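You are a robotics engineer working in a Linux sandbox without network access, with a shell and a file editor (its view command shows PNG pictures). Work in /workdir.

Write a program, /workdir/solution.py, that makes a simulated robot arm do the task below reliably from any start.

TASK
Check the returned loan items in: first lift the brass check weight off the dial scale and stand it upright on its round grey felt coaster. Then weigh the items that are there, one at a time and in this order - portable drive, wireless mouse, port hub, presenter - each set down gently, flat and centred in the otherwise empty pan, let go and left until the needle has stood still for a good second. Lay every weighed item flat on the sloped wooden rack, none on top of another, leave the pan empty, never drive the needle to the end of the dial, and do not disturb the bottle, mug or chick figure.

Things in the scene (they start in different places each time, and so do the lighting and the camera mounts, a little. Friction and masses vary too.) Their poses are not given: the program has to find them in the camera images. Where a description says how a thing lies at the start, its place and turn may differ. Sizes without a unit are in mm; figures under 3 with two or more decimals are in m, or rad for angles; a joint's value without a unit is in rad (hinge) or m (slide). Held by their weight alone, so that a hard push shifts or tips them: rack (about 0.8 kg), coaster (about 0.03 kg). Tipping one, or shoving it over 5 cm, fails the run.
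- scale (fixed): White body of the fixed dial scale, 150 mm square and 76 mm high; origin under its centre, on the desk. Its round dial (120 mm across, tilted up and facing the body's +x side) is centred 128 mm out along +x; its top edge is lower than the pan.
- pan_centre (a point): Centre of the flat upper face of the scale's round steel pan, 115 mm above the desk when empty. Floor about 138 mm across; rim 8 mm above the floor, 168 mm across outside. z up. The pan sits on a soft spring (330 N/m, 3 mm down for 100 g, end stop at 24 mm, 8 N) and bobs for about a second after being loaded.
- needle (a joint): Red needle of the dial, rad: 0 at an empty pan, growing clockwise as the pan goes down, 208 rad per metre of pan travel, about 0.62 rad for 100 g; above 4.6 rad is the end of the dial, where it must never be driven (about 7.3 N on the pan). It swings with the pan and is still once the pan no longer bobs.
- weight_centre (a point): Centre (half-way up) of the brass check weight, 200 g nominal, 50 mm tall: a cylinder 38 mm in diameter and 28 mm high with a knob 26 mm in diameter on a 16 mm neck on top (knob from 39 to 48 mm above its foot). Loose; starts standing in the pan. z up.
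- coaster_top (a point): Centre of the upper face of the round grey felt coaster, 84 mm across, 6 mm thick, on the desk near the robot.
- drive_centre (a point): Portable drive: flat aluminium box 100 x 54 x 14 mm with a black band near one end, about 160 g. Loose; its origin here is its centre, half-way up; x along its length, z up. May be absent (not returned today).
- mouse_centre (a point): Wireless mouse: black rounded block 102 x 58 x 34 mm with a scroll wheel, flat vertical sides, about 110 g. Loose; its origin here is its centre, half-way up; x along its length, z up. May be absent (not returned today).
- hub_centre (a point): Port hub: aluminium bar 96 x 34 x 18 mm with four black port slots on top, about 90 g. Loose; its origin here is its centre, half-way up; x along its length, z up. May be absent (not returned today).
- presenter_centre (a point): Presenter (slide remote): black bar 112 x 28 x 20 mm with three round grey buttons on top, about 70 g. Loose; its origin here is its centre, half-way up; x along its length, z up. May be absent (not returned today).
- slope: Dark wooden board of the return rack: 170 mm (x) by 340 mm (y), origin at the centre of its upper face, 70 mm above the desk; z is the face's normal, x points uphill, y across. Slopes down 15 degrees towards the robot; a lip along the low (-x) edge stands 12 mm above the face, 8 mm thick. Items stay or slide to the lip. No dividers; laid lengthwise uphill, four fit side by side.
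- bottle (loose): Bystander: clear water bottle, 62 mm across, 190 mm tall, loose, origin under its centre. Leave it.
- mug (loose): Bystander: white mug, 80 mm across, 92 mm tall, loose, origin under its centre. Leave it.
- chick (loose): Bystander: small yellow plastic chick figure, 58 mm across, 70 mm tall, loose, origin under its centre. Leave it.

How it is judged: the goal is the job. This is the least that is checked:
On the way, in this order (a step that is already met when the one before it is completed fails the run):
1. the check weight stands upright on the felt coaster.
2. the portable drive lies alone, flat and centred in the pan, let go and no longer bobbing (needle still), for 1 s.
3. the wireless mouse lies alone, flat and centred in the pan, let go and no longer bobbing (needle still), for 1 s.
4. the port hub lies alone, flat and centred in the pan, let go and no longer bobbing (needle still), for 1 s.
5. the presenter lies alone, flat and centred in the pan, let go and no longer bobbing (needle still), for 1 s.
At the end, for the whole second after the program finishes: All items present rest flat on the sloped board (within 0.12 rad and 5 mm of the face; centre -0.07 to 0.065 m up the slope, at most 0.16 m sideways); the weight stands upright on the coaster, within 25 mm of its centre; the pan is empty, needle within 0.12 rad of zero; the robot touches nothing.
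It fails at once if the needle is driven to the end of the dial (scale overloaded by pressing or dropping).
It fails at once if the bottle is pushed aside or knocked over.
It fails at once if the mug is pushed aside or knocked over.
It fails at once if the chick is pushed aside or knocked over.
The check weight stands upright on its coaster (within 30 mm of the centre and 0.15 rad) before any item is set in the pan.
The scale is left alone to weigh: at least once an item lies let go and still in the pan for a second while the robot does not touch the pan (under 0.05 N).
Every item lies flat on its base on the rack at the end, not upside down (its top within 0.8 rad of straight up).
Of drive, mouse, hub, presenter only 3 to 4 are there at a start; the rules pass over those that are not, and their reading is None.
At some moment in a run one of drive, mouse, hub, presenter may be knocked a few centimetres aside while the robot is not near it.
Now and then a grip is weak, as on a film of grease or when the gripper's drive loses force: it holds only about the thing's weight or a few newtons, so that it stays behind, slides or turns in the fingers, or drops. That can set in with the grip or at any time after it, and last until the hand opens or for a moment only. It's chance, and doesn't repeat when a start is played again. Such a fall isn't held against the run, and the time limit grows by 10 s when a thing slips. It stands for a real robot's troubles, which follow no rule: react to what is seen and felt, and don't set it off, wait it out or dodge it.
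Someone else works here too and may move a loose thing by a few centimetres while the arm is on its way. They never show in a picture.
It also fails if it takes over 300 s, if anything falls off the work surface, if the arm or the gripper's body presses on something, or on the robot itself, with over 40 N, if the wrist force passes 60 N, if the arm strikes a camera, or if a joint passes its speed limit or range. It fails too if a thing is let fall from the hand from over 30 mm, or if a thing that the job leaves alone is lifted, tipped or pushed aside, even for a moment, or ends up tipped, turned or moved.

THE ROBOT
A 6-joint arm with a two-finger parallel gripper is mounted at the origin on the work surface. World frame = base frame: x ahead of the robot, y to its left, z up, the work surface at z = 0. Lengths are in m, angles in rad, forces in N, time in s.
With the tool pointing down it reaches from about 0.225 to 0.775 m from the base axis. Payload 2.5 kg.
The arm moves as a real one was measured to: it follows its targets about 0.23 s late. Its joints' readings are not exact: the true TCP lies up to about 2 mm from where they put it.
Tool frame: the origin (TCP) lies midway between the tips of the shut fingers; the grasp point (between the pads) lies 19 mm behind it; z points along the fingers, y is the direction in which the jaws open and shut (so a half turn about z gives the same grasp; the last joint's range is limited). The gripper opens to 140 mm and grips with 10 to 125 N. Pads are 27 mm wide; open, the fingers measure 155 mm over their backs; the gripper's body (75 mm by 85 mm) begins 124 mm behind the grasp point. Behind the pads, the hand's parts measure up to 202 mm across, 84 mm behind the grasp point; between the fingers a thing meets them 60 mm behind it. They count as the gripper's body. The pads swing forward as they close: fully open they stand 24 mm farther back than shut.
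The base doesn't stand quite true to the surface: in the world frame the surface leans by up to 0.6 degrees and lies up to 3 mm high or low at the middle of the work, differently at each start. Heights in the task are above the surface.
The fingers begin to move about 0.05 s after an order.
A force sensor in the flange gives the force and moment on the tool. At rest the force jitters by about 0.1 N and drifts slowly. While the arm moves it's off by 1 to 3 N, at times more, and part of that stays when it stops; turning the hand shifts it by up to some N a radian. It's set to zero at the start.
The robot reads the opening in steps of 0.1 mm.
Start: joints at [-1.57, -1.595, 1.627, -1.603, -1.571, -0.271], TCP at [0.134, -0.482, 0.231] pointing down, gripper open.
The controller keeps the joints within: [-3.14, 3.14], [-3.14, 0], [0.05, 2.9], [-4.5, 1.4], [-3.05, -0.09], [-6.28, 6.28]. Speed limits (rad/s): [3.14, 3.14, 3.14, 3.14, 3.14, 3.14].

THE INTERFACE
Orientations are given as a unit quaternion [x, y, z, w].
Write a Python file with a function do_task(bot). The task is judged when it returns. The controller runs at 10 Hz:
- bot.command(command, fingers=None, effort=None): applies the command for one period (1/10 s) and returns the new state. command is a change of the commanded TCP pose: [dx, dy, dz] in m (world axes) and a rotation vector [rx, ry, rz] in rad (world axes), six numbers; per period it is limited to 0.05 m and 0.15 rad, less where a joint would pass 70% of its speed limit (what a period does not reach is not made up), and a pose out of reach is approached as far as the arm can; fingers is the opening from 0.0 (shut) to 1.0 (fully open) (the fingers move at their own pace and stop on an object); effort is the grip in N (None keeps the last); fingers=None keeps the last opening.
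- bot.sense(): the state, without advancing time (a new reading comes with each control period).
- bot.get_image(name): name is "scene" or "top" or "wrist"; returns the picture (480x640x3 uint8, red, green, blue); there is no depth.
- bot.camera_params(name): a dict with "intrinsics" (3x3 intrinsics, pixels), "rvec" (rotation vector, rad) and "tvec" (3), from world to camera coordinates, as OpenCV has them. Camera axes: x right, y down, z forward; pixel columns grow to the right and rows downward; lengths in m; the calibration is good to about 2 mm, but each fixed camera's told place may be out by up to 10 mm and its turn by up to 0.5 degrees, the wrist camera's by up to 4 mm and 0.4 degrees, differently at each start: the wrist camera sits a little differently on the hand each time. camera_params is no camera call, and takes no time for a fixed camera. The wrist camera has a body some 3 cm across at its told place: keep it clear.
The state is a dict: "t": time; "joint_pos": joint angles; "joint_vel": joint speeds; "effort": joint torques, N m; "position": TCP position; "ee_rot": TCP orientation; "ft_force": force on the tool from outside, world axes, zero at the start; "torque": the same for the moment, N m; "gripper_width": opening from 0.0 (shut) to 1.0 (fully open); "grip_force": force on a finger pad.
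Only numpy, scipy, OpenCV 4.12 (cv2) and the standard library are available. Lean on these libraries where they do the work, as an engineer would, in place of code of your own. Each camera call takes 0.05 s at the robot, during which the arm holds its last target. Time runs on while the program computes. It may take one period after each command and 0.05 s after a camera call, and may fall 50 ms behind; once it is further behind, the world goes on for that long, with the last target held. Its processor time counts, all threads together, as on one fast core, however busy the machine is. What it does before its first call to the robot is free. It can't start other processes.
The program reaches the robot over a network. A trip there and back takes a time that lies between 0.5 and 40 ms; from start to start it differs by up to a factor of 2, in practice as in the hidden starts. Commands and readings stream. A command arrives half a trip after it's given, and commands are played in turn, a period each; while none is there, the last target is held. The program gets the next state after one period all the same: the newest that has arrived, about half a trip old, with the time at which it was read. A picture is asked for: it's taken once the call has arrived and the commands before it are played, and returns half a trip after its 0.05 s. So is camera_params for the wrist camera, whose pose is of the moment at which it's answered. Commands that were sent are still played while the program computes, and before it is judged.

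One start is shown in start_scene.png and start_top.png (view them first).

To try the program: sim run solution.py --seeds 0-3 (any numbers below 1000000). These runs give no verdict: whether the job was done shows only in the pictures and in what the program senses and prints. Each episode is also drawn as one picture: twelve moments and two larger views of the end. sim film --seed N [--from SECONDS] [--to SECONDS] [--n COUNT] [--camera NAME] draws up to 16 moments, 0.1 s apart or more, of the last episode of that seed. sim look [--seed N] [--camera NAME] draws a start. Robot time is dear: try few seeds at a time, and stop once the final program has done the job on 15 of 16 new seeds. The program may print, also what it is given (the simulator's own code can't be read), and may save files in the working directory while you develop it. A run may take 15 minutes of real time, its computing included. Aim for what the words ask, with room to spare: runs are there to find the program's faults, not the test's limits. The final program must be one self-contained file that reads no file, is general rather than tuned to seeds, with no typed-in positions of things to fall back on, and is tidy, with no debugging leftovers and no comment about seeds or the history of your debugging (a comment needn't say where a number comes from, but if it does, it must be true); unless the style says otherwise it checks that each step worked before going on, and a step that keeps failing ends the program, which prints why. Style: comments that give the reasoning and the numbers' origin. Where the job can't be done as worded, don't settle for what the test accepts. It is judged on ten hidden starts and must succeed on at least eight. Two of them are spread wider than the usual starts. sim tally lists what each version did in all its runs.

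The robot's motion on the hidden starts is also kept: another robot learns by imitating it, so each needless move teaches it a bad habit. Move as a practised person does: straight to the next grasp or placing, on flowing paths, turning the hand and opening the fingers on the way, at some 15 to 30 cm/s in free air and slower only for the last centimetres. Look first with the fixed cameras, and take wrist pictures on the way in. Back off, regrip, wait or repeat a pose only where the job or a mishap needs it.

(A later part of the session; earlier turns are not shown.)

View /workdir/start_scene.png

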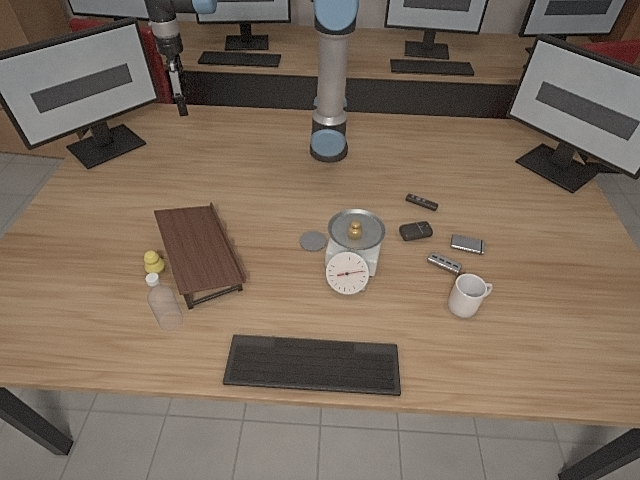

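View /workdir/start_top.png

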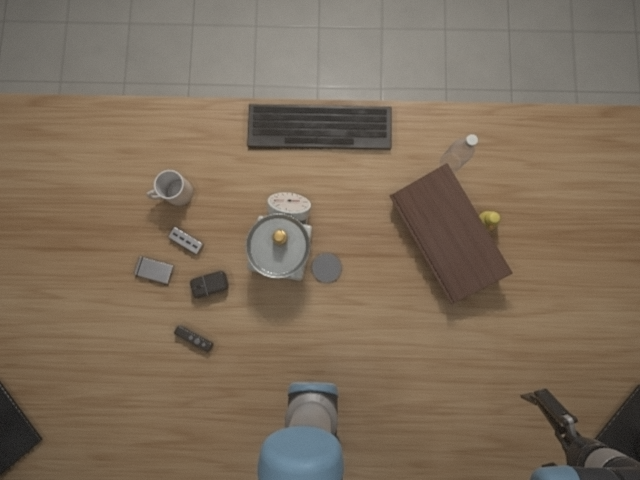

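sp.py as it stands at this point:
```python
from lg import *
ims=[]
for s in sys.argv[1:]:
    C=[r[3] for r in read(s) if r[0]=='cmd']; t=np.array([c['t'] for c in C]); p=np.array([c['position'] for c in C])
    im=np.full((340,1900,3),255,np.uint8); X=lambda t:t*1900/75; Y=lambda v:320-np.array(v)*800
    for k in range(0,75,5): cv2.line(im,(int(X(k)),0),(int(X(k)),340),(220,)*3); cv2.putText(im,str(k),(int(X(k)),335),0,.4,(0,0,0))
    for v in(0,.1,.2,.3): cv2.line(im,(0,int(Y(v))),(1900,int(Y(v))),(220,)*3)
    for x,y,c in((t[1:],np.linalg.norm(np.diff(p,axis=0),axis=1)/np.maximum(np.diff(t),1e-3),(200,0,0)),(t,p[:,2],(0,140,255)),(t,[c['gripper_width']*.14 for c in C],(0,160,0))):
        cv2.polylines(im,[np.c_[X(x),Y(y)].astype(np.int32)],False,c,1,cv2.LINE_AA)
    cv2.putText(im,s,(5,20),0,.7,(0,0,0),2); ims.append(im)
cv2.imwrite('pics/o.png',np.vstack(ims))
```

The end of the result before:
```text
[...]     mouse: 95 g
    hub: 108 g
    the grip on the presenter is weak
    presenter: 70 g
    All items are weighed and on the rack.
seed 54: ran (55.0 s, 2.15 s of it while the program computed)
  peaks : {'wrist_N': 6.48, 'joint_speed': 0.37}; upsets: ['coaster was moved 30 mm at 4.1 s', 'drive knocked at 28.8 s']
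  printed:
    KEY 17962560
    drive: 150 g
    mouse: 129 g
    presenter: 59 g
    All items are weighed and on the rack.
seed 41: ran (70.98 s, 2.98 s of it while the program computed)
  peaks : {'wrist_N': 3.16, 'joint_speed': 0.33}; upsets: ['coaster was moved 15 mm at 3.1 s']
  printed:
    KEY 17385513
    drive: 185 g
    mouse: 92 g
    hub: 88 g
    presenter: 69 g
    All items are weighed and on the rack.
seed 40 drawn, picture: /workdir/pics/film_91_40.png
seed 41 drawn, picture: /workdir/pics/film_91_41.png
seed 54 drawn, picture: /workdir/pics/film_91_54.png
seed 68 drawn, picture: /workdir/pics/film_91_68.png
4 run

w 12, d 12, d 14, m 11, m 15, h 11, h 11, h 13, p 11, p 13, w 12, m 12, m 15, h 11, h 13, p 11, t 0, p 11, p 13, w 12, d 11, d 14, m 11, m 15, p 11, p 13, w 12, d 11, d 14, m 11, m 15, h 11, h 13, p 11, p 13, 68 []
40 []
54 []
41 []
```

```bash
cd /workdir && grep -B6 -A22 slipped logs/s68.txt | cut -c1-160; grep -B3 -A3 "weak" logs/s40.txt | cut -c1-160; grep -E " rack |hold|aim" logs/s41.txt | cut -c1-130 | sed -n '8,60p'; python3 sp.py 68 40 54 41
```

View /workdir/pics/o.png

View /workdir/pics/film_91_68.png

```text
 41.03 aim 0.1218 [0.0009 0.0038 0.0002] -0.0104 0.0490 (0, np.float64(0.0), 0.012)
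 41.30 see hub desk  [-0.0013  0.0002] 0.0077 0.9951 1.0000
 41.30 height hub 0.0020 0.0014
 41.30 aim 0.0747 [-0.0006 -0.0011  0.0001] 0.0077 0.0483 (0, np.float64(0.0), 0.012)
 42.60 grip hub 0.0334 10.7353 [0.5138 0.1978 0.0061]
 42.60 route 0.0440 0.1000 0.0900 0.0490
 43.10 PRINT the hub slipped in the fingers
 43.92 lost hub  desk desk base [0.514  0.1972 0.0015] 0.9583
 43.92 lost hub  desk desk side [0.5195 0.1927 0.0015] 0.8333
 43.98 lost hub  rack desk base [ 0.5213  0.1984 -0.0526] 0.7734
 43.98 lost hub  rack desk side [ 0.5374  0.2074 -0.0526] 0.7068
 43.98 found hub desk base [0.514  0.1972 0.0015] 0.9983
 43.98 route 0.0000 0.0000 0.0709 0.0360
 44.14 see hub desk  [0. 0.] -0.0020 0.9667 1.0000
 44.14 face hub 1.0000 0.9617 0.7914
 44.14 aim 0.0712 [ 0. -0.  0.] -0.0020 0.0492 (0, np.float64(0.0), 0.012)
 45.74 grip hub 0.0334 10.5950 [0.5141 0.1972 0.006 ]
 45.74 route 0.0440 0.1000 0.0900 0.0490
 47.30 hold hub [(0.77, 0, np.float64(0.0))]
 47.30 aim 0.1117 [0. 0. 0.] 0.0000 0.0150 None
 47.97 needle -0.0011 0.0396 0.0171 -0.9384
 48.13 needle -0.0011 0.0244 0.0111 -1.0585
 48.30 needle -0.0008 0.0151 0.0051 -0.9620
 48.47 needle -0.0020 0.0083 -0.0009 -0.7209
 48.63 needle -0.0016 0.0023 -0.0027 -1.5905
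 48.79 needle 0.3329 -0.0010 -0.0027 -0.8035
 48.79 touch hub 0.0006
 49.59 see hub pan  [-0.0018  0.0001] 0.0025 0.9586 0.9583
 49.82 rack fixed [0.0015 0.0007] 0.0024 0.5436 0.9989
 42.62 aim 0.0733 [0.0012 0.0049 0.    ] 0.0001 0.0074 (0, np.float64(0.0), 0.008)
 43.92 grip presenter 0.0275 10.8145 [0.3906 0.2024 0.0072]
 43.92 route 0.0560 0.1200 0.0900 0.0490
 44.23 PRINT the grip on the presenter is weak
 44.92 grip presenter 0.0275 10.6673 [0.3906 0.2024 0.0083]
 44.92 route 0.0560 0.1200 0.0900 0.0490
 46.18 hold presenter [(0.54, 0, np.float64(0.0)), (0.34, -0.25, np.float64(-0.0)), (0.35, 0.25, np.float64(0.002)), (0.39, -0.5, np.float64(0.01)), (0.33, 0.5,
 15.05 hold drive [(0.85, 0, np.float64(0.0))]
 15.05 aim 0.0995 [0. 0. 0.] 0.0000 0.0150 None
 17.71 rack fixed [-0.0013  0.0006] -0.0007 0.6491 0.8685
 21.57 aim 0.1930 [0. 0. 0.] 0.0000 0.0609 0.0990
 22.12 hold drive [(0.85, 0, np.float64(0.0))]
 22.12 rack  [-0.0008 -0.0041] -0.0039 0.4883 0.9729
 22.12 aim 0.0931 [-0.0037 -0.0015  0.    ] -0.0039 0.0643 0.0990
 24.07 see drive rack  [-0.01    0.0016] 0.0012 0.8267 1.0000
 26.57 aim 0.1169 [-0.0032  0.001   0.    ] -0.0111 0.1101 (0, np.float64(0.0), 0.012)
 26.83 aim 0.0716 [-0.      0.0003  0.    ] 0.0006 0.1104 (0, np.float64(0.0), 0.012)
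 29.80 hold mouse [(0.74, 0, np.float64(0.0))]
 29.80 aim 0.1078 [0. 0. 0.] 0.0000 0.0150 None
 32.22 rack fixed [-0.0007  0.0047] 0.0049 0.6407 0.8709
 32.22 see drive rack fixed [ 0.0002 -0.0022] 0.0008 0.9789 1.0000
 36.01 see drive rack  [-0.0005 -0.0041] 0.0079 0.6530 0.9167
 36.06 aim 0.1905 [-0.0044 -0.0023  0.    ] 0.0000 0.0136 0.0136
 36.52 hold mouse [(0.65, 0, np.float64(-0.002))]
 36.52 rack  [ 0.0001 -0.0014] -0.0001 0.5797 0.8571
 36.60 see drive rack  [0.0014 0.0045] -0.0030 0.5864 0.4583
 36.60 aim 0.0925 [-0.0012 -0.0007  0.    ] -0.0001 0.0181 0.0136
 38.60 see mouse rack  [-0.0097  0.0013] 0.0016 0.7232 1.0000
 40.86 aim 0.1256 [-0.0025 -0.0004  0.0003] 0.0005 0.0243 (0, np.float64(0.0), 0.012)
 41.22 aim 0.0598 [0.0003 0.0001 0.0002] -0.0039 0.0243 (0, np.float64(0.0), 0.012)
 43.58 hold hub [(0.8, 0, np.float64(0.0))]
 43.58 aim 0.1119 [0. 0. 0.] 0.0000 0.0150 None
 46.33 rack fixed [-0.0011  0.0061] 0.0048 0.6227 0.8572
 46.38 see drive rack fixed [-0.0007 -0.0026] -0.0030 0.9821 1.0000
 46.44 see mouse rack fixed [0.0031 0.001 ] -0.1471 0.4654 1.0000
 50.23 see mouse rack  [0.0006 0.0018] -0.0066 0.9328 1.0000
 50.23 aim 0.1901 [0. 0. 0.] 0.0000 0.0109 -0.0571
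 50.69 hold hub [(0.79, 0, np.float64(0.0))]
 50.69 rack  [-0.0009  0.0015] 0.0016 0.6290 0.7971
 50.75 see mouse rack  [-0.0013 -0.0003] 0.0085 0.4593 0.4583
 50.75 aim 0.0904 [0.0009 0.0013 0.    ] 0.0016 0.0113 -0.0571
 52.58 see hub rack  [-0.0092  0.0023] -0.0052 0.7323 0.9167
 56.07 aim 0.1219 [-0.0028  0.0037  0.    ] -0.0046 0.1282 (0, np.float64(0.0), 0.012)
 56.33 aim 0.0719 [ 0.0002 -0.0008  0.    ] -0.0010 0.1279 (0, np.float64(0.0), 0.012)
 59.69 hold presenter [(0.62, 0, np.float64(0.002))]
 59.69 aim 0.1081 [0. 0. 0.] 0.0000 0.0150 None
 62.34 rack fixed [-0.0006  0.0048] 0.0029 0.6235 0.8972
 62.34 see drive rack fixed [-0.0004 -0.0028] -0.0031 0.9799 1.0000
 62.34 see mouse rack fixed [0.004  0.0012] 0.1404 0.4641 1.0000
 62.39 see hub rack fixed [-0.0006 -0.0026] -0.0011 0.9933 1.0000
 66.27 see hub rack  [ 0.0007 -0.0055] -0.0016 0.9989 1.0000
 66.27 aim 0.1859 [-0.0044 -0.0023  0.    ] 0.0000 0.0121 -0.1168
 66.72 hold presenter [(0.58, 0, np.float64(0.004))]
 66.72 rack  [-0.0001  0.0004] -0.0000 0.5328 1.0000
 66.72 aim 0.0907 [0.0003 0.0003 0.    ] -0.0000 0.0121 -0.1168
 69.43 see presenter rack  [-0.0085  0.0013] -0.0077 0.7774 0.7917
 69.56 rack fixed [-0.0005  0.0036] 0.0026 0.4599 0.9370
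 69.56 see drive rack fixed [-0.0005 -0.002 ] -0.0028 0.9758 1.0000
 69.62 see mouse rack fixed [ 0.0068 -0.0003] 0.1301 0.4728 1.0000
 69.62 see presenter rack  [0. 0.] -0.0010 0.7562 0.8333
```

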